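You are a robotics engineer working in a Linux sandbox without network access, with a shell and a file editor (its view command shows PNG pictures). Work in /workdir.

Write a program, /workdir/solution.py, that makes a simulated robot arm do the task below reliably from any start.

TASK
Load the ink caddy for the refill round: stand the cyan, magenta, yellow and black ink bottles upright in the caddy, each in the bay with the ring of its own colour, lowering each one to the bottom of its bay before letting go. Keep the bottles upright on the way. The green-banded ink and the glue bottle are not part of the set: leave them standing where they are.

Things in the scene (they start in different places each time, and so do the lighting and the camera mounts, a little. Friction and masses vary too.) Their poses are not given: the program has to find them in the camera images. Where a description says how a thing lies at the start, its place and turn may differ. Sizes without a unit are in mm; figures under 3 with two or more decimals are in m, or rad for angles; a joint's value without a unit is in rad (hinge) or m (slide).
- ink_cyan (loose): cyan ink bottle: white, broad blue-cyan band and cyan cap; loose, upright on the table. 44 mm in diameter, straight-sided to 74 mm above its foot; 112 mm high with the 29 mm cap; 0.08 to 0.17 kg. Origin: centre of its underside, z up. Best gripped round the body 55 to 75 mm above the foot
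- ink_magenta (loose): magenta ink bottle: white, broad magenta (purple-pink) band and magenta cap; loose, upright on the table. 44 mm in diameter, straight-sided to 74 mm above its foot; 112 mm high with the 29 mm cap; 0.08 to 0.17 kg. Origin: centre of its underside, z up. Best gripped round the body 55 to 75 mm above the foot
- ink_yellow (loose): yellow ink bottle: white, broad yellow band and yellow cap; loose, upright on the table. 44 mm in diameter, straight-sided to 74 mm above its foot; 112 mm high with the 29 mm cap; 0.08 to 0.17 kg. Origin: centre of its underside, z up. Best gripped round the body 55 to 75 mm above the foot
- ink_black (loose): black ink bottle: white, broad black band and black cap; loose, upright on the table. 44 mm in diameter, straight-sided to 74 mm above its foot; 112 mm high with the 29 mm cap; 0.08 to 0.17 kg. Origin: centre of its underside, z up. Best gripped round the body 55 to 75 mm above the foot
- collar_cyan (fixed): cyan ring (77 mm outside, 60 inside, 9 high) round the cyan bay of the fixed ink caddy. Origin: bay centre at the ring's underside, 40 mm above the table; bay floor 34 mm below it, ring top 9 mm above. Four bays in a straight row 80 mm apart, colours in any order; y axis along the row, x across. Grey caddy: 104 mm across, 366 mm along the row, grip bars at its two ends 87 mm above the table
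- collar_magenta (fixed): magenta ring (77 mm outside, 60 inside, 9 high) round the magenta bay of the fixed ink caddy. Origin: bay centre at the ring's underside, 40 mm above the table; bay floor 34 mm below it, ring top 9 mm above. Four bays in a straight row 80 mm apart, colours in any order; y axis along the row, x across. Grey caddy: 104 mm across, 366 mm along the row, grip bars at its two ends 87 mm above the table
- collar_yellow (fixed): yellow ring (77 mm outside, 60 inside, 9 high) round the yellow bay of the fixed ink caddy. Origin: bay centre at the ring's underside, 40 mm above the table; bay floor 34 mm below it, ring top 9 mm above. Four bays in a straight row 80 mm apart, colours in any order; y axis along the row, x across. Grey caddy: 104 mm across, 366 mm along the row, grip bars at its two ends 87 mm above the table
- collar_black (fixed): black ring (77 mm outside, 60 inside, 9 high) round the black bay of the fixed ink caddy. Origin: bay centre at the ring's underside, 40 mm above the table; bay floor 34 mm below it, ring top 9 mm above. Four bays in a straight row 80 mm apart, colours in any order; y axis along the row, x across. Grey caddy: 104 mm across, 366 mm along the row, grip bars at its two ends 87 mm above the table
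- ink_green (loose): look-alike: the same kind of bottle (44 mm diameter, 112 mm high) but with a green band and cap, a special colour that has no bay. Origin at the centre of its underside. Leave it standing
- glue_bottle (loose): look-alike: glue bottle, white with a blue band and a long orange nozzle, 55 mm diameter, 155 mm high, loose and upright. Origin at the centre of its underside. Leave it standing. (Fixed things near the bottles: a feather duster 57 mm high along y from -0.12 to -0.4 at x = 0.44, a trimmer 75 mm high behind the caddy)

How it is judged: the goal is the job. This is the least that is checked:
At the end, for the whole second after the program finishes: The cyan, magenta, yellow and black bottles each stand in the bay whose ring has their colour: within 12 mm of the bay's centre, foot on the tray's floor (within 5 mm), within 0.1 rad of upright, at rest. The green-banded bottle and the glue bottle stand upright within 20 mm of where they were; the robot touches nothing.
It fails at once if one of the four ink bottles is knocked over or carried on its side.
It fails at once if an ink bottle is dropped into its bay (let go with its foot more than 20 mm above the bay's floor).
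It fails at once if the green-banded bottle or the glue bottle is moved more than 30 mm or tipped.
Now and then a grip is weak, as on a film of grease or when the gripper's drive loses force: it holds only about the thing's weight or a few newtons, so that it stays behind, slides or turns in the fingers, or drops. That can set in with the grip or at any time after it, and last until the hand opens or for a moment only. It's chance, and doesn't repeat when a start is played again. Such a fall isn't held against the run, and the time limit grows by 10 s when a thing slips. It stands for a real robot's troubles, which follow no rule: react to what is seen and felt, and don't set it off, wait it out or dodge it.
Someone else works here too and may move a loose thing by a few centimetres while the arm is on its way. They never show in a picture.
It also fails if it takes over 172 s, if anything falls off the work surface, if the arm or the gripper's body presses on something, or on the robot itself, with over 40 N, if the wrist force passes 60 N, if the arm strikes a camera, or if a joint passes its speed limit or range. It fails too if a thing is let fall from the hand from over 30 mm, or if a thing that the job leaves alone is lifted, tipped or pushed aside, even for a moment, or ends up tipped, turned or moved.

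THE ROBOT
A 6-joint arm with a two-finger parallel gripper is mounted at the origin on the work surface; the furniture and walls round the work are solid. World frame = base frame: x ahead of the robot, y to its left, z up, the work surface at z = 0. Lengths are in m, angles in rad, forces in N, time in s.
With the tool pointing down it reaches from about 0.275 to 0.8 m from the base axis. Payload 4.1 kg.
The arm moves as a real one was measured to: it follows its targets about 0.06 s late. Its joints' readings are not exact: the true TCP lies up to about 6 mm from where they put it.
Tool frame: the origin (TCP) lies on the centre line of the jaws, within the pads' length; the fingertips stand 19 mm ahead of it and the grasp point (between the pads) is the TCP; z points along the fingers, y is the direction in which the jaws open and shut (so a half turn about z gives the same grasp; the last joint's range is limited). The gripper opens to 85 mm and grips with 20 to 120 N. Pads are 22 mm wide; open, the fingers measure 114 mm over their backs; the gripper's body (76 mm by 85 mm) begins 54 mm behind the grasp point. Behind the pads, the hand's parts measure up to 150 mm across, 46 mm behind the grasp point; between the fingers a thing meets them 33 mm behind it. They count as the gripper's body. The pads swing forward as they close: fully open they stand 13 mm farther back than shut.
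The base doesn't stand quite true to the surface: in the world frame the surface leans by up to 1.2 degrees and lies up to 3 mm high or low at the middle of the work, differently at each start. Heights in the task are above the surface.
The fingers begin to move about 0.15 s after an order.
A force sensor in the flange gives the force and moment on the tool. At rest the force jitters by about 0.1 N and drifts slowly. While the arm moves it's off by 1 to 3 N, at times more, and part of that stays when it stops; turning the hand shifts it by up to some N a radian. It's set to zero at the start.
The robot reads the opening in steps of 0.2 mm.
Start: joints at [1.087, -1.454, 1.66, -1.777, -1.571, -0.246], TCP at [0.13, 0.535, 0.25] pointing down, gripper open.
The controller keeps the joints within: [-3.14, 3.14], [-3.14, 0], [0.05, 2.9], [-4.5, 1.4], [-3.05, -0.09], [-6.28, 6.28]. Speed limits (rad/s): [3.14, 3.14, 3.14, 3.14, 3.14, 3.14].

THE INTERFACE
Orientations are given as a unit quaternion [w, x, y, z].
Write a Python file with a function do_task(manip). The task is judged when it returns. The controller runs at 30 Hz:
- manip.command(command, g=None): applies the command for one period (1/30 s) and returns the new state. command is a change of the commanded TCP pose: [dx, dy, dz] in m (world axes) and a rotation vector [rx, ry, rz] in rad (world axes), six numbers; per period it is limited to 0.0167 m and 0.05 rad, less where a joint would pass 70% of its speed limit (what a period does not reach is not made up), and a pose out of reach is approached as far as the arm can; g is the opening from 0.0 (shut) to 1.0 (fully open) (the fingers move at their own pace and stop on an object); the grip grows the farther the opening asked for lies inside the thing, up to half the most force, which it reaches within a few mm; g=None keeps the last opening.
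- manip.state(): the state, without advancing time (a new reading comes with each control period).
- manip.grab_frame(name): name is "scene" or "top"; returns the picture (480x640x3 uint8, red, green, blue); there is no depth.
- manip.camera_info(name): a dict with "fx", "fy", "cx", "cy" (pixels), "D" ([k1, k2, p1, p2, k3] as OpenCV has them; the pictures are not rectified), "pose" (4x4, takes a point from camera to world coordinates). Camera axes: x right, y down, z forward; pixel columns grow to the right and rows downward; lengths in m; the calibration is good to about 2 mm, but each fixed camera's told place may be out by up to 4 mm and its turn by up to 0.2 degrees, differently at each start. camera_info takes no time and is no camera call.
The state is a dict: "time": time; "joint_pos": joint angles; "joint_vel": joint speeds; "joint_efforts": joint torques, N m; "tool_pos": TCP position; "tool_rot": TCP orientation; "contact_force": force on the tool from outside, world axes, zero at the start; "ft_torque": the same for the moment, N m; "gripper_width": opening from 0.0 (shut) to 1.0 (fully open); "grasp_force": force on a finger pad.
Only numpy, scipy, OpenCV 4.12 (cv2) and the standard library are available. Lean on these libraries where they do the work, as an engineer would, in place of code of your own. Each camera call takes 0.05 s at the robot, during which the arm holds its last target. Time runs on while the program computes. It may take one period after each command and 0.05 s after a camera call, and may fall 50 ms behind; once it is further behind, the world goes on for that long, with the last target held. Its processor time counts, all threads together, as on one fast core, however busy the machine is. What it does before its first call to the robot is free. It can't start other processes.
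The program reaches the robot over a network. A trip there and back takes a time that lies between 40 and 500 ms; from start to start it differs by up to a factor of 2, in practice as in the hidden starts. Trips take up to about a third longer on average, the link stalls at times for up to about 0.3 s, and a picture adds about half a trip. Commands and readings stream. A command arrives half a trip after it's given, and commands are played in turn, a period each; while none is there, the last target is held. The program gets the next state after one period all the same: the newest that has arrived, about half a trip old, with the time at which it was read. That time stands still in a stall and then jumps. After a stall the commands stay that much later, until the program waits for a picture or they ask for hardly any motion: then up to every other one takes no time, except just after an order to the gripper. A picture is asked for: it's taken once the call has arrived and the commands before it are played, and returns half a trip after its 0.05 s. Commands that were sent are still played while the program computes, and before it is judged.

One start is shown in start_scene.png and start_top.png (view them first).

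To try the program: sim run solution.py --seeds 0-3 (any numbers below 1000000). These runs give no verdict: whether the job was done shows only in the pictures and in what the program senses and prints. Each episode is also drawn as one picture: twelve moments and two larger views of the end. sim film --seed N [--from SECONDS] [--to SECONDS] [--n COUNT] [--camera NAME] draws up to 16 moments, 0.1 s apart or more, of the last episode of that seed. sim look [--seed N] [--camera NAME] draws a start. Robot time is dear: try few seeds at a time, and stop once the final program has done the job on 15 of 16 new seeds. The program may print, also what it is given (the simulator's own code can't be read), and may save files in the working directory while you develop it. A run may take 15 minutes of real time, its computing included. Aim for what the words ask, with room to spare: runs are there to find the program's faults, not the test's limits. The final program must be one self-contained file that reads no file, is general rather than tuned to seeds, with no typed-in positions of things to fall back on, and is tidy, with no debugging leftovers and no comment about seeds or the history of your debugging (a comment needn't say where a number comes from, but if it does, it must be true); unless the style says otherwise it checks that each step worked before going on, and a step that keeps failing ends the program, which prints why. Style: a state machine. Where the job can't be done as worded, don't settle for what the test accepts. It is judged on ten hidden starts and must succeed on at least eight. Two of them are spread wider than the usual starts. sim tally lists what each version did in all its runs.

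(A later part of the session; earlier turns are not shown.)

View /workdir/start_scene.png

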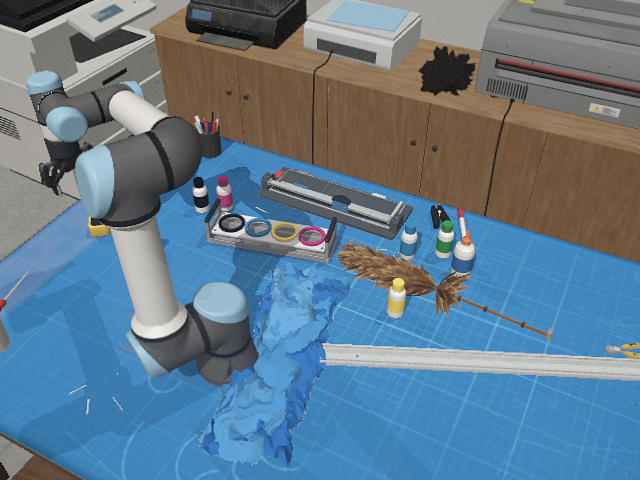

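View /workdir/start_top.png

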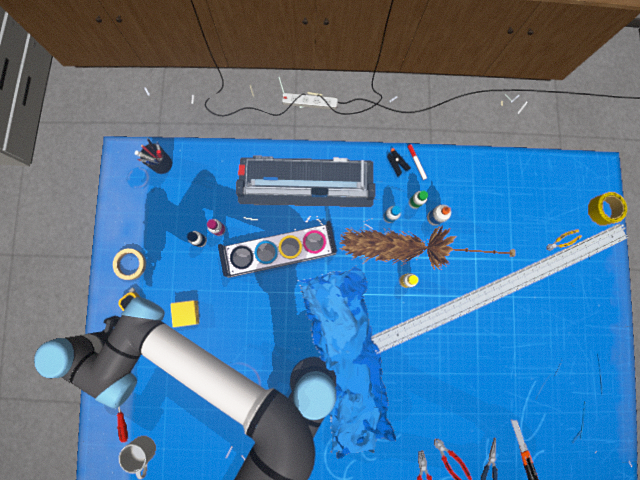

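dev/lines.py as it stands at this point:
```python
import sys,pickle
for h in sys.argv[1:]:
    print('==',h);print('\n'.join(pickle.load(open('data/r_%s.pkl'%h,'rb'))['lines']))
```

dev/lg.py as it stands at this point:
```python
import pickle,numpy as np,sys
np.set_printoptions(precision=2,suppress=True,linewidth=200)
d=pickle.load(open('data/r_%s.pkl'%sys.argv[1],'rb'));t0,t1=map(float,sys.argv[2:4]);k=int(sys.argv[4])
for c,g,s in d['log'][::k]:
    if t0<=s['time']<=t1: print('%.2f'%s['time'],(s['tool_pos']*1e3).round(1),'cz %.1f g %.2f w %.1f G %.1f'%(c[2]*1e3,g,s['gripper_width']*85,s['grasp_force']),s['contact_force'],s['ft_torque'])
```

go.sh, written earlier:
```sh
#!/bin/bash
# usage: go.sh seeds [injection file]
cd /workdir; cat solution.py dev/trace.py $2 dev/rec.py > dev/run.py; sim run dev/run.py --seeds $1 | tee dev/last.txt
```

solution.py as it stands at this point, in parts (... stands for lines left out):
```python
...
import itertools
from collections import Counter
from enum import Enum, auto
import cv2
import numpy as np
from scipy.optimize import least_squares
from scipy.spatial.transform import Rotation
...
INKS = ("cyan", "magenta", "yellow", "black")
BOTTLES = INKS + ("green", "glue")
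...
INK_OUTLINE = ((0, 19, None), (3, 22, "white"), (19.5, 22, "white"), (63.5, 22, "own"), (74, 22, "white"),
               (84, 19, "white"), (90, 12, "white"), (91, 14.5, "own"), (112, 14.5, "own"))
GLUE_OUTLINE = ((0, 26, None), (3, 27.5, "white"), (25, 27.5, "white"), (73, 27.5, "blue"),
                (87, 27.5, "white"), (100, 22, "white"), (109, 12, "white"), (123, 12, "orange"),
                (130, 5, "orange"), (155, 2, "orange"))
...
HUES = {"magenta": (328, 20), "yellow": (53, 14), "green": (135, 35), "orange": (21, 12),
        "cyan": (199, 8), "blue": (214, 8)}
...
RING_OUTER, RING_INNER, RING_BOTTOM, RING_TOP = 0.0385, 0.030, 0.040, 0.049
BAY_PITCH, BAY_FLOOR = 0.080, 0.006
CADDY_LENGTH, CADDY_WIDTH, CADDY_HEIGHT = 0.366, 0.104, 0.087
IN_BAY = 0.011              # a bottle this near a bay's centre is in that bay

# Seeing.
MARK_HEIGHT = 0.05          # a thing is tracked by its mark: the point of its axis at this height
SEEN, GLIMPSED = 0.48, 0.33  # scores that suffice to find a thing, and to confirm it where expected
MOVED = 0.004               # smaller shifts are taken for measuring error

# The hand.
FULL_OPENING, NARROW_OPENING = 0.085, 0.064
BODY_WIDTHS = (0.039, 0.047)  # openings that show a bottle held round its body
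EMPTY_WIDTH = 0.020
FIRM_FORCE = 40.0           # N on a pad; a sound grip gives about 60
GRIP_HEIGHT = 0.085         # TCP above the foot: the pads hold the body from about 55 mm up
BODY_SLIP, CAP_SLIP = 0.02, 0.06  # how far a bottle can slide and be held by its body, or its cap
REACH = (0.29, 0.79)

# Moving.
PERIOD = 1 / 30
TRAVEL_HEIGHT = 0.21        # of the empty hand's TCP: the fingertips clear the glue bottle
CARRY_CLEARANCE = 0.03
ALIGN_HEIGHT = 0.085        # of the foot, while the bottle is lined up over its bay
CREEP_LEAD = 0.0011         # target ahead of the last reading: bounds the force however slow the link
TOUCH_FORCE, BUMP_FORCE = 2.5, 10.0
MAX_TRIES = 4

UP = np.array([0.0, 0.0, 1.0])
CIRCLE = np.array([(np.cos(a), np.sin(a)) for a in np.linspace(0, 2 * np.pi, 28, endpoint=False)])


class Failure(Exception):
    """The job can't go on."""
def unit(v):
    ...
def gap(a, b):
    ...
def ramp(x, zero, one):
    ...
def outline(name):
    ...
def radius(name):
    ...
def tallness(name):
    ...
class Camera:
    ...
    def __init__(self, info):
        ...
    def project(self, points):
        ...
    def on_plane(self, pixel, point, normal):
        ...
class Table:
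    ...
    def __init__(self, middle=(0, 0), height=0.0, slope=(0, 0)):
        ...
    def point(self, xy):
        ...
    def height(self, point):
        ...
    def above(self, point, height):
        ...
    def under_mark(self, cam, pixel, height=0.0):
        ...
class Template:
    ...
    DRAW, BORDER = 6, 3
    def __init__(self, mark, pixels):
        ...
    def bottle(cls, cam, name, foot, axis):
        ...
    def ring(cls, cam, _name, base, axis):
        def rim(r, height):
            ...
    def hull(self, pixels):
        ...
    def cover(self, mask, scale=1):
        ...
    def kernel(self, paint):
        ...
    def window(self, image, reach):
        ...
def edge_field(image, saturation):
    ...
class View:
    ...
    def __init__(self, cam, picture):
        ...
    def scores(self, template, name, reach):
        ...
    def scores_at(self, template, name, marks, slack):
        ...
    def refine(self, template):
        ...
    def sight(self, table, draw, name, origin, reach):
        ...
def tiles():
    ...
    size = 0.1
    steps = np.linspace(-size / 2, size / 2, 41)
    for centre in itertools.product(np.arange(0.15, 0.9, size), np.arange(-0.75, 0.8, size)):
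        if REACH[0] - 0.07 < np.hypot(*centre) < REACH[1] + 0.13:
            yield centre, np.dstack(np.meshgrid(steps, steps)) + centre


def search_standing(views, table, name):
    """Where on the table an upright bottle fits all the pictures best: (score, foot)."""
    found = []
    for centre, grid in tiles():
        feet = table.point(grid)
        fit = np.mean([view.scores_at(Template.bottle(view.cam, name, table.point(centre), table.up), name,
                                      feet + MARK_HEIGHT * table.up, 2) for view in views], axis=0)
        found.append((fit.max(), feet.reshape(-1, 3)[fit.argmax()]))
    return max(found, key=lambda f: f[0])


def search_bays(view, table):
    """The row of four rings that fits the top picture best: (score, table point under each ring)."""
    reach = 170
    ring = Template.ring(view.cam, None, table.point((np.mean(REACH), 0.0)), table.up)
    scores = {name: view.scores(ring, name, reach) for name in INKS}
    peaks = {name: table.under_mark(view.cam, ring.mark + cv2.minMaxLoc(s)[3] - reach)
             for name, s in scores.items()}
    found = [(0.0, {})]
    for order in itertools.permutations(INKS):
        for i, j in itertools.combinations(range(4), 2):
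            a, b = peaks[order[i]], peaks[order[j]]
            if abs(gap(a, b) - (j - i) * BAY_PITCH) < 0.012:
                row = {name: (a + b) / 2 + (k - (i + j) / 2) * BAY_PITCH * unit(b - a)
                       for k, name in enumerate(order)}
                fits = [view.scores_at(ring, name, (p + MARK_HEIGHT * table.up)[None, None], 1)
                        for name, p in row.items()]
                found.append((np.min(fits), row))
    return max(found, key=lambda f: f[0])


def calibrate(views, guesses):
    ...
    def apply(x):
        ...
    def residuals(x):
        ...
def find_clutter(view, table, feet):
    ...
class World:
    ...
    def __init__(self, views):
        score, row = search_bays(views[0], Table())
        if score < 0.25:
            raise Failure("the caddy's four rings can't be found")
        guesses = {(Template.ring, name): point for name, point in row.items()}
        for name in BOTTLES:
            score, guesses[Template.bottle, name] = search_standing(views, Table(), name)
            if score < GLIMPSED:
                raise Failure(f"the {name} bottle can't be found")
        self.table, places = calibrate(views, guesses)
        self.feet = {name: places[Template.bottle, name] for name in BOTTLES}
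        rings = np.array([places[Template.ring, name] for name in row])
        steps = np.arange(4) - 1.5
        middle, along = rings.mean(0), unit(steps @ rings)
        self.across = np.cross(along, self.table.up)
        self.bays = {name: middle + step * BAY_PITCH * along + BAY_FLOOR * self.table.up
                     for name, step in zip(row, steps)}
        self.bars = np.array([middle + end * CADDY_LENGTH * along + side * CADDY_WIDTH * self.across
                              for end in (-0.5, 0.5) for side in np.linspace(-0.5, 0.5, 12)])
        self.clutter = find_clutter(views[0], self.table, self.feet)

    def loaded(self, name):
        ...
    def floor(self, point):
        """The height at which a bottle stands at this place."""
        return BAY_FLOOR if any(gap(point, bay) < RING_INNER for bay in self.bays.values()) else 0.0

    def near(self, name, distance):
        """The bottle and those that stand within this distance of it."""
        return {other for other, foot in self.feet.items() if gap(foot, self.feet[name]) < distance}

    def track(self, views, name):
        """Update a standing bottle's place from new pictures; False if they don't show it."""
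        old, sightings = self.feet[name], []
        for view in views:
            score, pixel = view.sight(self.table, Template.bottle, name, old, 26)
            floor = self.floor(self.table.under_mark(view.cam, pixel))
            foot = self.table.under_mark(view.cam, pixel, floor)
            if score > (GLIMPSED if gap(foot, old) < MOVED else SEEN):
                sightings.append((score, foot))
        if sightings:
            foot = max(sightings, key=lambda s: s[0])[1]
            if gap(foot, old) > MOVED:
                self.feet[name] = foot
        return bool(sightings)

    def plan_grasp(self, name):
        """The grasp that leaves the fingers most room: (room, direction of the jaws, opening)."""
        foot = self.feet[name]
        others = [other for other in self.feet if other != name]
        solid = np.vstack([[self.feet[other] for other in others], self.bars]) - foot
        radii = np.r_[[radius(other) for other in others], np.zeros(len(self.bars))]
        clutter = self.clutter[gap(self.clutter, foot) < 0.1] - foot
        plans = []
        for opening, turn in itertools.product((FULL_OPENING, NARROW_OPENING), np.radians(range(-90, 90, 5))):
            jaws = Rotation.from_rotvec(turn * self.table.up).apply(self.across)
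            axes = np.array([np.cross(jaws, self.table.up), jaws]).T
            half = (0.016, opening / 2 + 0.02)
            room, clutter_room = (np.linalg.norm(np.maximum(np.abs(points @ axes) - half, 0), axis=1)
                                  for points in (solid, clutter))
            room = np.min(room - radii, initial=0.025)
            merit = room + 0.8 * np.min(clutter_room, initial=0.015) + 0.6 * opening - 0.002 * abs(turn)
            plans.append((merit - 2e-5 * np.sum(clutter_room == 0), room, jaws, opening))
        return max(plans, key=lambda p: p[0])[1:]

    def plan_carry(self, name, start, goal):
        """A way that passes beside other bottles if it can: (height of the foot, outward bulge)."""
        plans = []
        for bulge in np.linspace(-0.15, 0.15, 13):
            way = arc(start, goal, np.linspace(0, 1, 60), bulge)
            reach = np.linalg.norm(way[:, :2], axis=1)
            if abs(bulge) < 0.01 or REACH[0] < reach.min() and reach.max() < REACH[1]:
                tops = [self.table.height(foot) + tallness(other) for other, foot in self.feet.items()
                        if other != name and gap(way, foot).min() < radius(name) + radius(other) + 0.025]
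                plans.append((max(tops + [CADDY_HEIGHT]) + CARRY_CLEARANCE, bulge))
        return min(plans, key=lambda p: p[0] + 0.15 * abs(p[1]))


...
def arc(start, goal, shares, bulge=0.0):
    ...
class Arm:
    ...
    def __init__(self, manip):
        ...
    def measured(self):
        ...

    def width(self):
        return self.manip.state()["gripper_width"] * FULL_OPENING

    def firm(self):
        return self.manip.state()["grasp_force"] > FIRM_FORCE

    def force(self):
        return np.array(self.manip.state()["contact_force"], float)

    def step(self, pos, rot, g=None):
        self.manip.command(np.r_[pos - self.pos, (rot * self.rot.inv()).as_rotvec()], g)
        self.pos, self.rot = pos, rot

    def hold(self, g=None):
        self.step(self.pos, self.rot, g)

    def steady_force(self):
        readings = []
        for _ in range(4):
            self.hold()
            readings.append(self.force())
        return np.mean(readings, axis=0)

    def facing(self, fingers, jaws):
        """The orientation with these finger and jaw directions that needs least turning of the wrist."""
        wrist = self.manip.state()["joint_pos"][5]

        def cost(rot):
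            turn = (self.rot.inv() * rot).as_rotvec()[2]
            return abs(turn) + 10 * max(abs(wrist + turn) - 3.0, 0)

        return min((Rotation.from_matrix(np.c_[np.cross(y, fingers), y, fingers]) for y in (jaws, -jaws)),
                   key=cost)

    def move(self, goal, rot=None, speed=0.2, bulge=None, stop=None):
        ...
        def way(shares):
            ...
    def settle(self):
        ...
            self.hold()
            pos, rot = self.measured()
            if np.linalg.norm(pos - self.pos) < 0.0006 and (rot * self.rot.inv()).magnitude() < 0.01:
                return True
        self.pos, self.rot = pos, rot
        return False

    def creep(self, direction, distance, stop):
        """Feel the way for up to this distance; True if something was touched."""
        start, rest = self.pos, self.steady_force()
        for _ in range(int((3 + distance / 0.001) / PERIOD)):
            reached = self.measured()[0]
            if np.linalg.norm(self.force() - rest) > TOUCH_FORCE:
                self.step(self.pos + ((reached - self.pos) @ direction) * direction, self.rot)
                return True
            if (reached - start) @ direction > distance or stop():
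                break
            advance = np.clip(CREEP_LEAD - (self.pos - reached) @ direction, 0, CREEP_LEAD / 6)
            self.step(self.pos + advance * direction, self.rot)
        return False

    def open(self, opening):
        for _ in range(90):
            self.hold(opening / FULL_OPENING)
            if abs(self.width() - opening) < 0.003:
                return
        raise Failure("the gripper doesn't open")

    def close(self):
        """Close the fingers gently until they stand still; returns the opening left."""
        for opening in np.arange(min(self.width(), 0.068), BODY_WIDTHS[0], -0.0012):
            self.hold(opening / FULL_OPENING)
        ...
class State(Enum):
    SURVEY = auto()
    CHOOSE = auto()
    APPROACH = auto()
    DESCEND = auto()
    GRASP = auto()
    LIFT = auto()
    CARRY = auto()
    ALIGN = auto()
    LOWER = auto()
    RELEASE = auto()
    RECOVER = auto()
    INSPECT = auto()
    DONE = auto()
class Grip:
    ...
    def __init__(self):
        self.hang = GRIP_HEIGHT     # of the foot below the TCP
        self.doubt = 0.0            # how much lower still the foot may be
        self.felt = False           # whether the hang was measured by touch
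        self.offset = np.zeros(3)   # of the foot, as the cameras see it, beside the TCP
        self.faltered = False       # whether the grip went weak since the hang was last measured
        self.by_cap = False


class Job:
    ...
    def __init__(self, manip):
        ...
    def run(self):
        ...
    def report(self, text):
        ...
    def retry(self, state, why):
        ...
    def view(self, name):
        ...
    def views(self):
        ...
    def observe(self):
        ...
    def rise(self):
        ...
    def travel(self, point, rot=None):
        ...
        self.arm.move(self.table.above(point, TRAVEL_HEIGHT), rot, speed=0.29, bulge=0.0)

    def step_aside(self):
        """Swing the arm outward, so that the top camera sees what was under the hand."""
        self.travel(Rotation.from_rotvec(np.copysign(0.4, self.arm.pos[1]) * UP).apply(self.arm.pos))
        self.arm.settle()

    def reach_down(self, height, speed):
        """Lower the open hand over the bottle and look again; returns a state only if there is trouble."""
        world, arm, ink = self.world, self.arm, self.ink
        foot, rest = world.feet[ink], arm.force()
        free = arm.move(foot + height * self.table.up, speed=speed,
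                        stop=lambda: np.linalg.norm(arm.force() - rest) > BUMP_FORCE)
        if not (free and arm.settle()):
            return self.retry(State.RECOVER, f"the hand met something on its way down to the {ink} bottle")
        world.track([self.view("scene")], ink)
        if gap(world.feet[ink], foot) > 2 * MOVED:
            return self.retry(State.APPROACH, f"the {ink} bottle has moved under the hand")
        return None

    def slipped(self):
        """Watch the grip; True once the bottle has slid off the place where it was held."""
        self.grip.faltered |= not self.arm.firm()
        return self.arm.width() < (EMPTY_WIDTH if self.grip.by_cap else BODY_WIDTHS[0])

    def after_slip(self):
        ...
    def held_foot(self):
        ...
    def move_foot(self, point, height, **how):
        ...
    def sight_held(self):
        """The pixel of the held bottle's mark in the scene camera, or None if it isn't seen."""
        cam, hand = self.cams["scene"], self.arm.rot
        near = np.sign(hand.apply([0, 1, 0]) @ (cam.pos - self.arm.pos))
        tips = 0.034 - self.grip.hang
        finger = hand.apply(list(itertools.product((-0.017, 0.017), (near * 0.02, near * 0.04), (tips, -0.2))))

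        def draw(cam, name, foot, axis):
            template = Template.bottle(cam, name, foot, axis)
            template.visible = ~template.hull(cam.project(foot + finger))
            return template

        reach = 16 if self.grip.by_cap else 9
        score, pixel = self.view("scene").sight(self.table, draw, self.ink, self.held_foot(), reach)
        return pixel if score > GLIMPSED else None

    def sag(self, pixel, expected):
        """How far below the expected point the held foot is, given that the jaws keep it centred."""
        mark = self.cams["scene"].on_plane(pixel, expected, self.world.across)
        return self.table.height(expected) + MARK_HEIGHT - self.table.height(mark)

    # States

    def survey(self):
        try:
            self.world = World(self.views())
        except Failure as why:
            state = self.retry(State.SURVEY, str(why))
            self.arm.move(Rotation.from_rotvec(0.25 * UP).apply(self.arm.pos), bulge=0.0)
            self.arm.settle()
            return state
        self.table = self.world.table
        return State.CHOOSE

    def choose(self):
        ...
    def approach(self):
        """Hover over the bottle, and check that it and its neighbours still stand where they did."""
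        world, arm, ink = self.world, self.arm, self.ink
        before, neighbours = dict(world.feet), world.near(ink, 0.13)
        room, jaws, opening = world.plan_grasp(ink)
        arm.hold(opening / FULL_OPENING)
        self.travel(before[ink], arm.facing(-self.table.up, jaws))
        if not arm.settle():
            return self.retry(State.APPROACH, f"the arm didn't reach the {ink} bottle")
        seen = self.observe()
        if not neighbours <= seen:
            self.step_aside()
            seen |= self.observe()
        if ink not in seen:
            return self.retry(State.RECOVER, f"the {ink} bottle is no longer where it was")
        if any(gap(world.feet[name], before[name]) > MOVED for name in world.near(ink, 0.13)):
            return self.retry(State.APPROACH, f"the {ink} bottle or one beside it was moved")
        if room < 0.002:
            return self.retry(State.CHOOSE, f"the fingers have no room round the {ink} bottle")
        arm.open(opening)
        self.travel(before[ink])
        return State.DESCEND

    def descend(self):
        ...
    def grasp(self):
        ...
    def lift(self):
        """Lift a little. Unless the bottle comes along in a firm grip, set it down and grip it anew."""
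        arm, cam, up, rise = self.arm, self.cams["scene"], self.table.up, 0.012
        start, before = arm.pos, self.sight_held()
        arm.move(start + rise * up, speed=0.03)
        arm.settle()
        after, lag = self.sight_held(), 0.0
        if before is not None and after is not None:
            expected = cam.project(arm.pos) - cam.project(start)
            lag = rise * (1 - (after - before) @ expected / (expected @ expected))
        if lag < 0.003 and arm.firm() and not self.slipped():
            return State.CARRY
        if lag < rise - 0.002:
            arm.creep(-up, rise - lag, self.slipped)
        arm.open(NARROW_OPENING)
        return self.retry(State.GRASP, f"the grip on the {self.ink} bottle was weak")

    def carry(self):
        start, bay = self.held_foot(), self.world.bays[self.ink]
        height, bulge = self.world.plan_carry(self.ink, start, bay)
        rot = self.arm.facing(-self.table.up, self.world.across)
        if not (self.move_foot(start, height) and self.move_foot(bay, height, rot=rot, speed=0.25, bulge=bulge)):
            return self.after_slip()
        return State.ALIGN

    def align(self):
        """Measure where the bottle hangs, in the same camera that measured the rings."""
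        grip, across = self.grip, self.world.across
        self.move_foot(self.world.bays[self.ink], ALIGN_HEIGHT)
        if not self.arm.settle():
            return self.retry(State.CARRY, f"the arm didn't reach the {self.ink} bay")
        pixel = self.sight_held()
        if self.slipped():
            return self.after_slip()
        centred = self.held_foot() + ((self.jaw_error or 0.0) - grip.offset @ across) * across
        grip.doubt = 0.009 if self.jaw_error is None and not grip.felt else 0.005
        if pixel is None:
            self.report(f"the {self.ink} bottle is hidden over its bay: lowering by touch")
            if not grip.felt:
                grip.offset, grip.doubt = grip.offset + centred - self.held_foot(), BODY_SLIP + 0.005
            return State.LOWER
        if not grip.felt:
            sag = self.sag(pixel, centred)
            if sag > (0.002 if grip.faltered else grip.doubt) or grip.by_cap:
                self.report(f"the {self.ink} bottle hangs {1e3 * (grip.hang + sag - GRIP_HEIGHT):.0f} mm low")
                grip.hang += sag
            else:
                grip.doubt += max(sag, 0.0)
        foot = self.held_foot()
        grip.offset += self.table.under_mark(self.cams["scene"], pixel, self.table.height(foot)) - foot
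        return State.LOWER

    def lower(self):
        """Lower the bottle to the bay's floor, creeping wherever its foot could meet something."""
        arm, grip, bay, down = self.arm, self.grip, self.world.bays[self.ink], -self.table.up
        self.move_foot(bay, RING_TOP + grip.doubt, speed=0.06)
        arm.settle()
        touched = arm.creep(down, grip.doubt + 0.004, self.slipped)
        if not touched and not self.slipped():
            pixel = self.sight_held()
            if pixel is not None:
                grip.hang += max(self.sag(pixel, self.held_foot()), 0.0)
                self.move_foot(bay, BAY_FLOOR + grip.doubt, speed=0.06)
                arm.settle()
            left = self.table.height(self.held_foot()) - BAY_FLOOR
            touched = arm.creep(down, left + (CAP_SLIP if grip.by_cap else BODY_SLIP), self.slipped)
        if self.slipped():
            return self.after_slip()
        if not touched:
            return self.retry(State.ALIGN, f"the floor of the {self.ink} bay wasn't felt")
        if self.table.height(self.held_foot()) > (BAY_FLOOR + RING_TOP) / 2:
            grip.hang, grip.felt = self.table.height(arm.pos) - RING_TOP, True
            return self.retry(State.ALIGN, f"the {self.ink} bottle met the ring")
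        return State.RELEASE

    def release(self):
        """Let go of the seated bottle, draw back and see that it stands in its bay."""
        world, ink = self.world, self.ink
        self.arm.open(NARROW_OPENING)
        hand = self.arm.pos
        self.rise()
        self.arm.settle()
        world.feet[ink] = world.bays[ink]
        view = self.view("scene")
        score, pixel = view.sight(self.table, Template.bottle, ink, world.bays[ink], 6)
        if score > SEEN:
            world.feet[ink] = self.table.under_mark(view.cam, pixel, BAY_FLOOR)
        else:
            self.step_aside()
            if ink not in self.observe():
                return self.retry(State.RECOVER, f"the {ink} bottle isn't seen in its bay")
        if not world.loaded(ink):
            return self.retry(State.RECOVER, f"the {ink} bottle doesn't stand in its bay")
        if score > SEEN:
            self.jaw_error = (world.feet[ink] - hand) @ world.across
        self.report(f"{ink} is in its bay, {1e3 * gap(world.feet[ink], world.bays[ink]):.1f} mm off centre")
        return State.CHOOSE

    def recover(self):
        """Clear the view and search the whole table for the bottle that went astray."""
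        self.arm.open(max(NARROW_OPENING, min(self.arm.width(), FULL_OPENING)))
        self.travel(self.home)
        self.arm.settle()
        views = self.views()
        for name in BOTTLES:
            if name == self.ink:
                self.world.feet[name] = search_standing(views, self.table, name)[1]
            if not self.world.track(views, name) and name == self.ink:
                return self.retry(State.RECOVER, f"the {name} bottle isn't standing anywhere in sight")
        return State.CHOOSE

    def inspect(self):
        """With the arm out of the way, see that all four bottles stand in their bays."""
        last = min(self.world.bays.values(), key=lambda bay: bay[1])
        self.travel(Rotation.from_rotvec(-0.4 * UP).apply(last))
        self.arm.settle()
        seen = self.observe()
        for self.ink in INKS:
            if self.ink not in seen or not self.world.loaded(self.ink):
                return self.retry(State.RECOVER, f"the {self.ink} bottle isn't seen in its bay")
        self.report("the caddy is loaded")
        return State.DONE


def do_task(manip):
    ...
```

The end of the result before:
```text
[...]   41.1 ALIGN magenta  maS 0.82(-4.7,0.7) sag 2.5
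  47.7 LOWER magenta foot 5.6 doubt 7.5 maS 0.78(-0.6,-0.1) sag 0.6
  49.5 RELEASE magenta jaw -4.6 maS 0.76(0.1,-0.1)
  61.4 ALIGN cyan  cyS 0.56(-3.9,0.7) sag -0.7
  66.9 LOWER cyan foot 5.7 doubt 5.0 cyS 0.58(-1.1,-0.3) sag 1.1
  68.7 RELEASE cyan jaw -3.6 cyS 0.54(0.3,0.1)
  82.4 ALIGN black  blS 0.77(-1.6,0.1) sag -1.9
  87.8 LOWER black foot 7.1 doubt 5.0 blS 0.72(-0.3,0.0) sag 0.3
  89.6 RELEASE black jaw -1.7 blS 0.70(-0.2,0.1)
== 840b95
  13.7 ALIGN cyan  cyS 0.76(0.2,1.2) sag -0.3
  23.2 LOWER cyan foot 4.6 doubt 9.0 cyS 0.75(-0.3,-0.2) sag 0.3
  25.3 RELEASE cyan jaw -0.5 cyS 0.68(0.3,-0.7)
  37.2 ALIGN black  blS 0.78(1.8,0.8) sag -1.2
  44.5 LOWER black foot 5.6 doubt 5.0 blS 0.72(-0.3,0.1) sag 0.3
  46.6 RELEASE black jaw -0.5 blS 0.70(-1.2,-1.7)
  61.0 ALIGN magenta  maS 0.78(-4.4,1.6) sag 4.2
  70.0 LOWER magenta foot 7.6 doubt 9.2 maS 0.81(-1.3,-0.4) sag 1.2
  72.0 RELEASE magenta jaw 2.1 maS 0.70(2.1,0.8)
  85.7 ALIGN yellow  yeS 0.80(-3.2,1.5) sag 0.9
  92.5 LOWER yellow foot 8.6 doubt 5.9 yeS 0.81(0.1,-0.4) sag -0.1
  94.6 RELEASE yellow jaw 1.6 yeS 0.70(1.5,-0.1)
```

```bash
cd /workdir; cat > dev/t4.py <<'E'
import sys,pickle; sys.path.insert(0,'.')
from solution import *
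T=Table();R={}
for s in range(12):
    d=pickle.load(open(f'data/seed{s}.pkl','rb'))
    views=[View(Camera(d[c+'_info']),d[c]) for c in('top','scene')]
    print(round(float(search_bays(views[0],T)[0]),2),end=' ')
    for n in BOTTLES:
        F=[];P=[]
        for c,g in tiles():
            feet=T.point(g);P.append(feet.reshape(-1,3))
            F.append([v.scores_at(Template.bottle(v.cam,n,T.point(c),T.up),n,feet+MARK_HEIGHT*UP,2).ravel() for v in views])
        F=np.hstack(F);P=np.vstack(P);b=F.sum(0).argmax();far=gap(P,P[b])>0.04
        R.setdefault(n,[]).append((F[0,b],F[0,far].max(),F[1,b],F[1,gap(P,P[b])>0.1].max(),(0.75*F[0]+0.25*F[1])[far].max()))
print()
for n,r in R.items():
    r=np.array(r);print(n,'top true min %.2f false max %.2f | scene true min %.2f false max %.2f | weighted false %.2f'%(r[:,0].min(),r[:,1].max(),r[:,2].min(),r[:,3].max(),r[:,4].max()))
w=World(views);im=views[0].rgb.copy()
for p in views[0].cam.project(w.clutter+MARK_HEIGHT*UP): cv2.circle(im,tuple(int(round(x)) for x in p),0,(255,0,0))
for p in views[0].cam.project(w.bars+0.087*UP): cv2.circle(im,tuple(int(round(x)) for x in p),1,(0,255,0))
cv2.imwrite('pics/z.png',cv2.resize(im[100:400,60:600,::-1],None,fx=2.5,fy=2.5))
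E
python3 dev/t4.py
```

View /workdir/pics/z.png

```text
0.68 0.83 0.72 0.69 0.78 0.79 0.72 0.8 0.74 0.73 0.56 0.74 
cyan top true min 0.59 false max 0.47 | scene true min 0.53 false max 0.34 | weighted false 0.35
magenta top true min 0.62 false max 0.29 | scene true min 0.78 false max 0.29 | weighted false 0.27
yellow top true min 0.79 false max 0.29 | scene true min 0.82 false max 0.28 | weighted false 0.28
black top true min 0.58 false max 0.52 | scene true min 0.81 false max 0.38 | weighted false 0.41
green top true min 0.63 false max 0.09 | scene true min 0.54 false max 0.30 | weighted false 0.11
glue top true min 0.62 false max 0.34 | scene true min 0.72 false max 0.28 | weighted false 0.27
```

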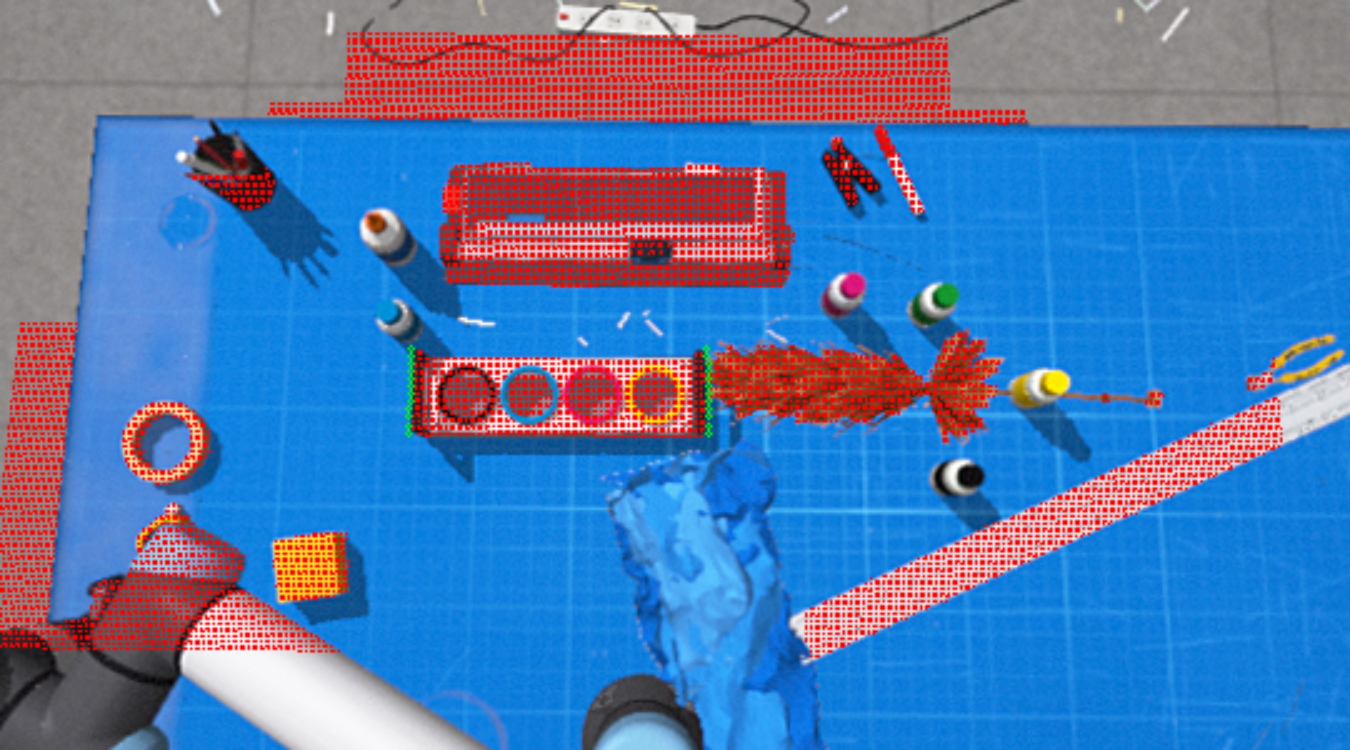

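```bash
cd /workdir; python3 - <<'E'
s=open('solution.py').read()
def rep(a,b):
    global s
    assert s.count(a)==1,a
    s=s.replace(a,b)
def between(a,b,new):
    global s
    i=s.index(a);j=s.index(b,i);s=s[:i]+new+s[j:]
rep("SEEN, GLIMPSED = 0.48, 0.33  #","SEEN, GLIMPSED = 0.5, 0.33  #")
between("def search_standing","def search_bays",'''def search_standing(views, table, name, taken):
    """Where on the table, taken places aside, an upright bottle fits the pictures best: (score, foot)."""
    found = []
    for centre, grid in tiles():
        feet = table.point(grid)
        top, scene = (view.scores_at(Template.bottle(view.cam, name, table.point(centre), table.up), name,
                                     feet + MARK_HEIGHT * table.up, 2) for view in views)
        fit = 0.7 * top + 0.3 * scene  # things hide one another less from above
        for foot in taken:
            fit[gap(feet, foot) < SAME_PLACE] = 0
        found.append((fit.max(), feet.reshape(-1, 3)[fit.argmax()]))
    return max(found, key=lambda f: f[0])


''')
rep("MOVED = 0.004               # smaller shifts are taken for measuring error\n","MOVED = 0.004               # smaller shifts are taken for measuring error\nSAME_PLACE = 0.03           # two bottles can't stand this close together\n")
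between("        guesses = {(Template.ring","        self.table, places",'''        feet = {}
        for name in sorted(BOTTLES, key=lambda n: n in ("cyan", "black")):  # the distinct colours first
            score, feet[name] = search_standing(views, Table(), name, list(feet.values()))
            if score < SEEN:
                raise Failure(f"the {name} bottle can't be found")
        guesses = {(Template.ring, name): point for name, point in row.items()}
        guesses.update({(Template.bottle, name): foot for name, foot in feet.items()})
''')
between("    def track(","    def plan_grasp",'''    def others(self, name):
        return {other: foot for other, foot in self.feet.items() if other != name}

    def track(self, views, name, draw=Template.bottle):
        """Update a standing bottle's place from new pictures; False if they don't clearly show it."""
        old, sightings = self.feet[name], []
        for view in views:
            score, pixel = view.sight(self.table, draw, name, old, 26)
            floor = self.floor(self.table.under_mark(view.cam, pixel))
            foot = self.table.under_mark(view.cam, pixel, floor)
            free = all(gap(foot, other) > SAME_PLACE for other in self.others(name).values())
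            if free and score > (GLIMPSED if gap(foot, old) < MOVED else SEEN):
                sightings.append((score, foot))
        if not sightings:
            return False
        best, foot = max(sightings, key=lambda s: s[0])
        if any(score > 0.85 * best and gap(other, foot) > 3 * MOVED for score, other in sightings):
            return False
        if gap(foot, old) > MOVED:
            self.feet[name] = foot
        return True

''')
rep('''        foot = self.feet[name]
        others = [other for other in self.feet if other != name]
        solid = np.vstack([[self.feet[other] for other in others], self.bars]) - foot''','''        foot, others = self.feet[name], self.others(name)
        solid = np.vstack([*others.values(), self.bars]) - foot''')
rep('''for other, foot in self.feet.items()
                        if other != name and gap''','''for other, foot in self.others(name).items()
                        if gap''')
between("    def force(self)","    def step(",'''    def wrench(self):
        state = self.manip.state()
        return np.r_[state["contact_force"], state["ft_torque"]]

''')
between("    def steady_force","    def facing",'''    def steady_wrench(self):
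        readings = []
        for _ in range(4):
            self.hold()
            readings.append(self.wrench())
        return np.mean(readings, axis=0)

''')
between("    def creep(","    def open(",'''    def creep(self, direction, distance, stop):
        """Feel the way for up to this distance; returns the wrench of a lasting touch, or None."""
        start, rest, touches = self.pos, self.steady_wrench(), {}
        for _ in range(int((3 + distance / 0.001) / PERIOD)):
            reached, load = self.measured()[0], self.wrench() - rest
            lead = (self.pos - reached) @ direction
            if np.linalg.norm(load[:3]) > TOUCH_FORCE:
                touches[self.manip.state()["time"]] = load
                if len(touches) > 3:
                    self.step(self.pos - lead * direction, self.rot)
                    return load
                self.hold()
            elif (reached - start) @ direction > distance or stop():
                break
            else:
                touches.clear()
                self.step(self.pos + np.clip(CREEP_LEAD - lead, 0, CREEP_LEAD / 6) * direction, self.rot)
        return None

''')
rep("grip went weak since the hang was last measured","grip has been felt to go weak")
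rep("        self.faltered = False","        self.nudge = np.zeros(3)    # correction of the aim, from touches on the ring\n        self.faltered = False")
rep("TOUCH_FORCE, BUMP_FORCE = 2.5, 10.0\n","TOUCH_FORCE, BUMP_FORCE = 2.5, 10.0\nNUDGE = 0.005               # sideways, after the foot has met the ring\n")
rep("REACH = (0.29","SENSOR_HEIGHT = 0.16        # force sensor above the TCP\nREACH = (0.29")
between("    def reach_down","    def slipped",'''    def behind_finger(self, cam, name, foot, axis):
        """The template of a bottle between the jaws, without what the nearer finger hides."""
        arm = self.arm
        side = np.sign(arm.rot.apply([0, 1, 0]) @ (cam.pos - arm.pos))
        pad = arm.width() / 2 - 0.002
        finger = itertools.product((-0.017, 0.017), (side * pad, side * (pad + 0.02)), (0.034, -0.1))
        hang = self.grip.hang if self.grip else self.table.height(arm.pos) - self.table.height(foot)
        template = Template.bottle(cam, name, foot, axis)
        template.visible = ~template.hull(cam.project(foot + hang * axis + arm.rot.apply(list(finger))))
        return template

    def reach_down(self, height, speed):
        """Lower the open hand over the bottle and look again; returns a state only if there is trouble."""
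        world, arm, ink = self.world, self.arm, self.ink
        foot, rest = world.feet[ink], arm.wrench()
        free = arm.move(foot + height * self.table.up, speed=speed,
                        stop=lambda: np.linalg.norm((arm.wrench() - rest)[:3]) > BUMP_FORCE)
        if not (free and arm.settle()):
            return self.retry(State.RECOVER, f"the hand met something on its way down to the {ink} bottle")
        seen = any(world.track([self.view(cam)], ink, self.behind_finger) for cam in ("scene", "top"))
        if gap(world.feet[ink], foot) > 2 * MOVED:
            return self.retry(State.APPROACH, f"the {ink} bottle has moved under the hand")
        hidden = f"the {ink} bottle can't be seen under the hand"
        if not seen and height > tallness(ink) and not self.tries[hidden]:
            return self.retry(State.APPROACH, hidden)
        return None

    def let_go(self):
        self.arm.open(np.clip(self.arm.width(), NARROW_OPENING, FULL_OPENING))
        self.grip = None

''')
between("        cam, hand = self.cams","        return pixel if",'''        reach = 16 if self.grip.by_cap else 9
        score, pixel = self.view("scene").sight(self.table, self.behind_finger, self.ink, self.held_foot(), reach)
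''')
rep("return pixel if score > GLIMPSED else None","return pixel if score > (GLIMPSED + SEEN) / 2 else None")
rep("        arm.open(NARROW_OPENING)\n        return self.retry(State.GRASP","        self.let_go()\n        return self.retry(State.GRASP")
rep("        self.arm.open(NARROW_OPENING)\n","        self.let_go()\n")
rep("        self.arm.open(max(NARROW_OPENING, min(self.arm.width(), FULL_OPENING)))\n","        self.let_go()\n")
rep('''self.retry(State.APPROACH, f"the {ink} bottle or one''','''self.retry(State.CHOOSE, f"the {ink} bottle or one''')
between("    def align(","    def release(",'''    def align(self):
        """Measure where the bottle hangs, in the same camera that measured the rings.

        One view can't tell a bottle that hangs low from one that is nearer the camera, so the sag
        that is seen counts only as far as the hand's own error is known, unless the bottle has slid.
        """
        grip, across = self.grip, self.world.across
        self.move_foot(self.held_foot(), RING_TOP + 0.008 if grip.felt else ALIGN_HEIGHT)
        if not self.arm.settle():
            return self.retry(State.CARRY, f"the arm didn't reach the {self.ink} bay")
        pixel = self.sight_held()
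        if self.slipped():
            return self.after_slip()
        centring = ((self.jaw_error or 0.0) - grip.offset @ across) * across
        grip.doubt, trust = (0.009, 0.15) if self.jaw_error is None and not grip.felt else (0.005, 0.6)
        if pixel is None:
            self.report(f"the {self.ink} bottle is hidden over its bay: lowering by touch")
            if not grip.felt:
                grip.offset, grip.doubt = grip.offset + centring, BODY_SLIP + 0.005
            return State.LOWER
        if not grip.felt:
            sag = self.sag(pixel, self.held_foot() + centring)
            if grip.by_cap or sag > (grip.doubt / 2 if grip.faltered else grip.doubt):
                self.report(f"the {self.ink} bottle hangs {1e3 * (grip.hang + sag - GRIP_HEIGHT):.0f} mm low")
                trust = 1.0
            grip.hang += trust * sag
            grip.doubt += (1 - trust) * max(sag, 0.0)
        foot = self.held_foot()
        grip.offset += self.table.under_mark(self.cams["scene"], pixel, self.table.height(foot)) - foot
        return State.LOWER

    def lower(self):
        """Lower the bottle to the bay's floor, creeping wherever its foot could meet something."""
        arm, grip, down = self.arm, self.grip, -self.table.up
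        aim = self.world.bays[self.ink] + grip.nudge
        self.move_foot(aim, RING_TOP + grip.doubt, speed=0.06)
        arm.settle()
        touch = arm.creep(down, grip.doubt + 0.004, self.slipped)
        if touch is None and not self.slipped():
            pixel = self.sight_held()
            if pixel is not None:
                grip.hang += max(self.sag(pixel, self.held_foot()), 0.0)
                self.move_foot(aim, BAY_FLOOR + grip.doubt, speed=0.06)
                arm.settle()
            left = self.table.height(self.held_foot()) - BAY_FLOOR
            touch = arm.creep(down, left + (CAP_SLIP if grip.by_cap else BODY_SLIP), self.slipped)
        if self.slipped():
            return self.after_slip()
        if touch is None:
            return self.retry(State.ALIGN, f"the floor of the {self.ink} bay wasn't felt")
        if self.table.height(self.held_foot()) < (BAY_FLOOR + RING_TOP) / 2:
            return State.RELEASE
        grip.hang = self.table.height(arm.pos) - RING_TOP
        moment = touch[3:] - np.cross((SENSOR_HEIGHT + grip.hang) * down, touch[:3])  # about the foot
        grip.nudge += (NUDGE if grip.felt else NUDGE / 2) * unit(np.cross(down, moment))
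        grip.felt = True
        return self.retry(State.ALIGN, f"the {self.ink} bottle met the ring")

''')
between("        for name in BOTTLES:\n            if name == self.ink","    def inspect",'''        for name in world.others(ink):
            world.track(views, name)
        score, world.feet[ink] = search_standing(views, self.table, ink, world.others(ink).values())
        if score < SEEN or not world.track(views, ink):
            return self.retry(State.RECOVER, f"the {ink} bottle isn't standing anywhere in sight")
        return State.CHOOSE

''')
rep('''astray."""
''','''astray."""
        world, ink = self.world, self.ink
''')
rep('''    def survey(self):
''','''    def survey(self):
        """Find everything; if something is hidden, stretch the arm to take its elbow out of the view."""
''')
rep("self.arm.move(Rotation.from_rotvec(0.25 * UP).apply(self.arm.pos), bulge=0.0)","self.arm.move(self.arm.pos * (1.08, 1.08, 1.0))")
open('solution.py','w').write(s)
E
cat > dev/inj1.py <<'E'

# blind over the bay + wrong aim; log wrench at ring contact
_n=[0];_done=set()
_al=Job.align;_sh=Job.sight_held;_cr=Arm.creep
def _sight_held(self):
    if self.table.height(self.arm.pos)>0.11 and len(_done|{self.ink})!=2: return None
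    return _sh(self)
Job.sight_held=_sight_held
def _align(self):
    r=_al(self)
    if self.ink not in _done:
        a=len(_done)*np.pi/2+0.3;_done.add(self.ink)
        d=0.012*np.array([np.cos(a),np.sin(a),0]);self.grip.offset=self.grip.offset-d;print('inject',d.round(4))
    print('nudge',self.grip.nudge.round(4),'hang',round(self.grip.hang,4))
    return r
Job.align=_align
def _creep(self,*a):
    r=_cr(self,*a)
    if r is not None: print('wrench',r.round(3))
    return r
Arm.creep=_creep
E
dev/go.sh 7 dev/inj1.py; python3 dev/lines.py 30f6b9 | cut -c1-150
```

```text
seed 7: ran (27.7 s, 1.38 s of it while the program computed)
  peaks (forces smoothed over 0.04 s; joint_speed as a share of its limit): {'wrist_N': 12.27, 'joint_speed': 0.3}
  printed:
    rec 30f6b9
      12.4 s  the yellow bottle is hidden over its bay: lowering by touch
    inject [0.0115 0.0035 0.    ]
    nudge [0. 0. 0.] hang 0.085
    wrench [-1.424e+00 -8.430e-01  7.535e+00 -1.320e-01  4.030e-01  3.000e-03]
      19.1 s  the yellow bottle met the ring
      19.5 s  the yellow bottle is hidden over its bay: lowering by touch
    nudge [ 0.0021 -0.0014 -0.    ] hang 0.0842
    wrench [-1.544 -0.643  8.637 -0.1    0.446  0.017]
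      21.4 s  the yellow bottle met the ring
      21.9 s  the yellow bottle is hidden over its bay: lowering by touch
    nudge [ 0.007  -0.0024 -0.    ] hang 0.0843
    wrench [-1.734e+00 -2.230e-01  7.504e+00 -9.100e-02  4.560e-01 -4.000e-03]
      23.9 s  the yellow bottle met the ring
      24.3 s  the yellow bottle is hidden over its bay: lowering by touch
    nudge [0.0093 0.002  0.0001] hang 0.0843
    wrench [-1.794e+00 -3.070e-01  6.653e+00 -7.800e-02  4.210e-01  5.000e-03]
      26.2 s  stopped: the yellow bottle met the ring (4 times)
seed 7 drawn, picture: /workdir/pics/film_26_7.png
1 run
== 30f6b9
   1.8 SURVEY None  
   1.8 CHOOSE yellow [0.601 0.328 0.007] room 0.025 [1.   0.08 0.  ] 0.085 
   4.8 APPROACH yellow  cyT 0.67(0.3,0.4) cyS 0.72(-0.1,0.1) maT 0.82(0.3,0.2) maS 0.92(-0.3,0.4) yeT 0.10(-84.2,-58.2) yeS 0.94(0.3,0.1) blT 0.78(0.2
   5.9 DESCEND yellow  yeS 0.94(0.4,0.2)
   8.7 GRASP yellow  yeS 0.92(0.0,0.3)
   9.9 LIFT yellow  yeS 0.93(4.8,1.0) yeS 0.90(3.9,0.6)
  11.4 CARRY yellow  
  12.4 ALIGN yellow  
  19.1 LOWER yellow foot 49.1 doubt 25.0 
  19.5 ALIGN yellow  
  21.4 LOWER yellow foot 49.1 doubt 5.0 
  21.9 ALIGN yellow  
  23.9 LOWER yellow foot 49.1 doubt 5.0 
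  24.3 ALIGN yellow  
  26.2 LOWER yellow foot 49.1 doubt 5.0
```

```bash
cd /workdir; cat > dev/t5.py <<'E'
import pickle,glob,numpy as np
np.set_printoptions(precision=3,suppress=True,linewidth=200)
A=[];B=[]
for f in glob.glob('data/r_*.pkl'):
    L=pickle.load(open(f,'rb'))['log']
    W=np.array([np.r_[l[2]['contact_force'],l[2]['ft_torque']] for l in L]);g=np.array([l[1] for l in L]);w=np.array([l[2]['gripper_width']*85 for l in L])
    for i in np.where((g[1:]>0.7)&(g[:-1]<0.1))[0]:
        r=W[i-18:i-8].mean(0);j=i+np.argmax(W[i:i+9,2]);d=W[j]-r
        if d[2]>6:A.append(np.r_[d,L[i][2]['tool_pos'][:2]])
    for i in np.where((w[1:]<44.5)&(w[:-1]>=44.5))[0]:
        r=W[i-25:i-15].mean(0)
        B+=[W[k]-r for k in range(i-6,i) ]
A=np.array(A);B=np.array(B)
def fit(A):
    x=np.r_[-A[:,0],A[:,1]];y=np.r_[A[:,4],A[:,3]];return x@y/(x@x),y@y/(x@y)
print(len(A),fit(A)); B=B[np.hypot(B[:,0],B[:,1])>0.6];print(len(B),fit(B))
for L in (0.22,0.245,0.27,0.29,0.31,0.33,0.35):
    p=np.c_[-(A[:,4]+L*A[:,0]),A[:,3]-L*A[:,1]]/A[:,2:3]*1e3;r=np.hypot(*p.T);print(L,p.mean(0),p.std(0),r.mean(),r.std(),r.max())
E
python3 dev/t5.py; python3 dev/lg.py 30f6b9 18.6 19.6 1;python3 dev/lg.py 30f6b9 20.9 21.8 1
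```

```text
44 (np.float64(0.3426048079858135), np.float64(0.3500279096598893))
53 (np.float64(0.20509247712780446), np.float64(0.2134368065333456))
0.22 [-36.096  -0.282] [11.075  7.271] 36.81539936474697 11.09619600310601 60.34625905374787
0.245 [-29.285   0.789] [10.876  7.022] 30.206642540196057 10.648340351218964 53.075158237215604
0.27 [-22.475   1.86 ] [10.787  7.15 ] 24.1149320097451 9.721761874197881 46.55980118827708
0.29 [-17.026   2.716] [10.797  7.513] 19.983115041628142 8.424147251193244 41.3762387658258
0.31 [-11.578   3.573] [10.88   8.074] 16.65764551681867 7.273852032065763 36.23008566582493
0.33 [-6.129  4.43 ] [11.034  8.797] 14.520357630538047 6.744376596057447 31.139894115604356
0.35 [-0.681  5.287] [11.256  9.644] 14.045043755763707 7.131049087953345 27.538777239539584
18.62 [472.9 273.8 139.9] cz 139.0 g 0.00 w 42.3 G 60.9 [-0.48  0.38 -1.06] [-0.    0.02 -0.  ]
18.66 [473.  273.8 139.7] cz 138.8 g 0.00 w 42.3 G 60.9 [-0.68  0.37 -1.08] [-0.01  0.01  0.01]
18.69 [472.9 273.8 139.5] cz 138.6 g 0.00 w 42.3 G 60.9 [-0.77  0.58 -0.9 ] [-0.04  0.02  0.04]
18.73 [473.  273.8 139.4] cz 138.4 g 0.00 w 42.3 G 60.9 [-0.71  0.37 -0.88] [-0.02  0.03  0.01]
18.76 [473.  273.8 139.3] cz 138.3 g 0.00 w 42.3 G 60.9 [-0.68  0.33 -0.83] [-0.03  0.01  0.03]
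18.79 [472.9 273.8 139.1] cz 138.2 g 0.00 w 42.3 G 60.9 [-0.53  0.44 -0.87] [-0.01  0.02 -0.02]
18.82 [473.  273.8 139. ] cz 138.0 g 0.00 w 42.3 G 60.9 [-0.39  0.44 -0.54] [-0.04  0.01  0.03]
18.84 [473.  273.8 138.9] cz 137.9 g 0.00 w 42.3 G 60.9 [-0.31  0.55 -0.71] [-0.02  0.02 -0.01]
18.88 [473.  273.8 138.7] cz 137.8 g 0.00 w 42.3 G 60.9 [-0.44  0.69 -0.69] [-0.03  0.03 -0.02]
18.93 [473.  273.9 138.6] cz 137.6 g 0.00 w 42.3 G 60.9 [-1.64  0.19  4.12] [-0.07  0.26  0.  ]
18.94 [473.1 273.9 138.6] cz 137.6 g 0.00 w 42.3 G 60.9 [-1.76 -0.01  4.29] [-0.09  0.26  0.  ]
18.97 [473.1 273.9 138.6] cz 137.6 g 0.00 w 42.3 G 61.0 [-1.82 -0.46  5.14] [-0.11  0.34  0.01]
19.02 [473.2 273.9 138.5] cz 137.6 g 0.00 w 42.3 G 61.2 [-2.22 -0.16  6.72] [-0.14  0.42  0.01]
19.06 [473.2 274.  138.5] cz 138.5 g 0.00 w 42.3 G 61.4 [-2.59 -0.46  8.28] [-0.17  0.52  0.02]
19.09 [473.3 274.  138.4] cz 138.9 g 0.00 w 42.3 G 61.5 [-2.53 -0.46  9.52] [-0.2   0.58  0.02]
19.12 [473.3 274.  138.4] cz 140.0 g 0.00 w 42.3 G 61.6 [-2.97 -0.75 10.92] [-0.19  0.64  0.01]
19.15 [473.4 274.  138.4] cz 141.6 g 0.00 w 42.3 G 61.7 [-2.82 -0.82 11.26] [-0.19  0.63  0.01]
19.18 [473.4 274.  138.4] cz 143.3 g 0.00 w 42.3 G 61.7 [-2.87 -0.83 10.84] [-0.19  0.65 -0.  ]
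19.22 [473.4 274.  138.4] cz 144.9 g 0.00 w 42.3 G 61.7 [-2.59 -0.77 10.36] [-0.18  0.58  0.03]
19.26 [473.3 273.9 138.6] cz 146.0 g 0.00 w 42.3 G 60.9 [-0.22  0.07 -0.6 ] [-0.02 -0.05  0.02]
19.28 [473.1 273.9 138.7] cz 146.4 g 0.00 w 42.3 G 60.8 [-0.53  0.27 -1.64] [-0.01  0.01  0.  ]
19.31 [473.  273.8 139. ] cz 146.4 g 0.00 w 42.3 G 60.8 [-0.58  0.28 -2.  ] [-0.02  0.02  0.  ]
19.35 [472.9 273.7 140.1] cz 146.4 g 0.00 w 42.3 G 60.8 [-0.33  0.84 -1.84] [-0.02  0.01  0.  ]
19.39 [472.9 273.7 141.9] cz 146.4 g 0.00 w 42.3 G 60.8 [-0.45  0.28 -1.61] [-0.03  0.02  0.01]
19.41 [472.9 273.7 142.8] cz 146.4 g 0.00 w 42.3 G 60.8 [-0.73 -0.12 -1.39] [-0.02  0.01 -0.02]
19.44 [472.9 273.7 144.4] cz 146.4 g 0.00 w 42.3 G 60.8 [-0.6   0.14 -1.09] [-0.04  0.01  0.  ]
19.49 [473.1 273.7 146. ] cz 146.4 g 0.00 w 42.3 G 60.8 [-0.59  0.42 -0.91] [-0.02 -0.   -0.01]
19.52 [473.  273.7 146.4] cz 146.3 g 0.00 w 42.3 G 60.8 [-0.68  0.65 -1.46] [-0.04  0.   -0.01]
19.56 [473.  273.7 146.5] cz 145.8 g 0.00 w 42.3 G 60.8 [-0.57  0.78 -1.25] [-0.04  0.01  0.01]
19.58 [473.  273.7 146.5] cz 145.2 g 0.00 w 42.3 G 60.8 [-0.4   0.4  -1.51] [-0.02  0.01  0.  ]
20.90 [475.  272.5 140.4] cz 139.4 g 0.00 w 42.3 G 60.8 [-0.66  0.83 -0.8 ] [-0.02  0.03 -0.  ]
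20.96 [475.  272.5 140.1] cz 139.3 g 0.00 w 42.3 G 60.8 [-0.58  0.62 -0.9 ] [-0.01  0.03  0.02]
20.99 [475.  272.5 140. ] cz 139.1 g 0.00 w 42.3 G 60.8 [-0.52  0.56 -0.87] [-0.02  0.01  0.01]
21.02 [475.  272.5 139.8] cz 138.9 g 0.00 w 42.3 G 60.8 [-0.58  0.87 -1.  ] [-0.02  0.    0.01]
21.05 [475.  272.5 139.7] cz 138.7 g 0.00 w 42.3 G 60.8 [-0.67  0.34 -0.82] [-0.01  0.04 -0.01]
21.09 [475.  272.5 139.5] cz 138.6 g 0.00 w 42.3 G 60.8 [-0.77  0.63 -1.13] [-0.03  0.02  0.01]
21.12 [475.1 272.5 139.4] cz 138.4 g 0.00 w 42.3 G 60.8 [-0.64  0.52 -0.91] [-0.03  0.03  0.  ]
21.16 [475.  272.5 139.3] cz 138.3 g 0.00 w 42.3 G 60.8 [-0.84  0.56 -0.6 ] [-0.01  0.03  0.03]
21.18 [475.  272.5 139.2] cz 138.2 g 0.00 w 42.3 G 60.8 [-0.76  0.46 -0.61] [-0.01  0.03  0.02]
21.22 [475.1 272.5 139. ] cz 138.1 g 0.00 w 42.3 G 60.8 [-0.72  0.37 -0.71] [-0.    0.02 -0.01]
21.26 [475.  272.5 138.8] cz 137.9 g 0.00 w 42.3 G 60.8 [-0.68  0.35 -0.78] [-0.02  0.04 -0.  ]
21.28 [475.  272.5 138.6] cz 137.7 g 0.00 w 42.3 G 60.8 [-0.98  0.14  0.3 ] [-0.04  0.08 -0.  ]
21.32 [475.1 272.5 138.6] cz 137.5 g 0.00 w 42.3 G 61.0 [-1.57  0.27  3.8 ] [-0.06  0.27  0.  ]
21.34 [475.2 272.5 138.6] cz 137.5 g 0.00 w 42.3 G 61.1 [-2.04  0.19  4.54] [-0.09  0.29  0.01]
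21.39 [475.3 272.6 138.5] cz 137.5 g 0.00 w 42.3 G 61.2 [-2.17 -0.04  6.26] [-0.1  0.4 -0. ]
21.43 [475.3 272.6 138.5] cz 137.5 g 0.00 w 42.3 G 61.3 [-2.38 -0.06  7.5 ] [-0.12  0.45  0.02]
21.44 [475.3 272.6 138.5] cz 138.5 g 0.00 w 42.3 G 61.4 [-2.61 -0.13  8.2 ] [-0.12  0.5   0.01]
21.49 [475.4 272.6 138.4] cz 138.9 g 0.00 w 42.3 G 61.7 [-3.34 -0.5  11.39] [-0.15  0.66  0.04]
21.52 [475.5 272.7 138.4] cz 140.0 g 0.00 w 42.3 G 61.9 [-3.4  -0.6  12.87] [-0.19  0.75  0.01]
21.56 [475.5 272.7 138.4] cz 141.6 g 0.00 w 42.3 G 61.9 [-3.38 -0.4  12.57] [-0.16  0.74  0.02]
21.59 [475.5 272.7 138.4] cz 143.3 g 0.00 w 42.3 G 61.9 [-3.44 -0.54 12.09] [-0.17  0.74  0.02]
21.62 [475.5 272.6 138.4] cz 144.9 g 0.00 w 42.3 G 61.9 [-2.56  0.06  9.85] [-0.15  0.45  0.  ]
21.66 [475.4 272.6 138.6] cz 146.0 g 0.00 w 42.3 G 60.9 [-0.19  0.86 -0.82] [-0.04 -0.01  0.  ]
21.68 [475.3 272.6 138.7] cz 146.4 g 0.00 w 42.3 G 60.8 [-0.48  0.38 -0.95] [-0.03  0.04 -0.02]
21.72 [475.1 272.5 139.2] cz 146.4 g 0.00 w 42.3 G 60.8 [-0.57  0.25 -1.82] [-0.02  0.04  0.01]
21.76 [475.  272.4 140.4] cz 146.4 g 0.00 w 42.3 G 60.8 [-0.35  0.54 -1.9 ] [-0.02  0.03  0.01]
21.79 [475.  272.4 142. ] cz 146.4 g 0.00 w 42.3 G 60.8 [-0.22  0.14 -1.64] [-0.02  0.04 -0.01]
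```

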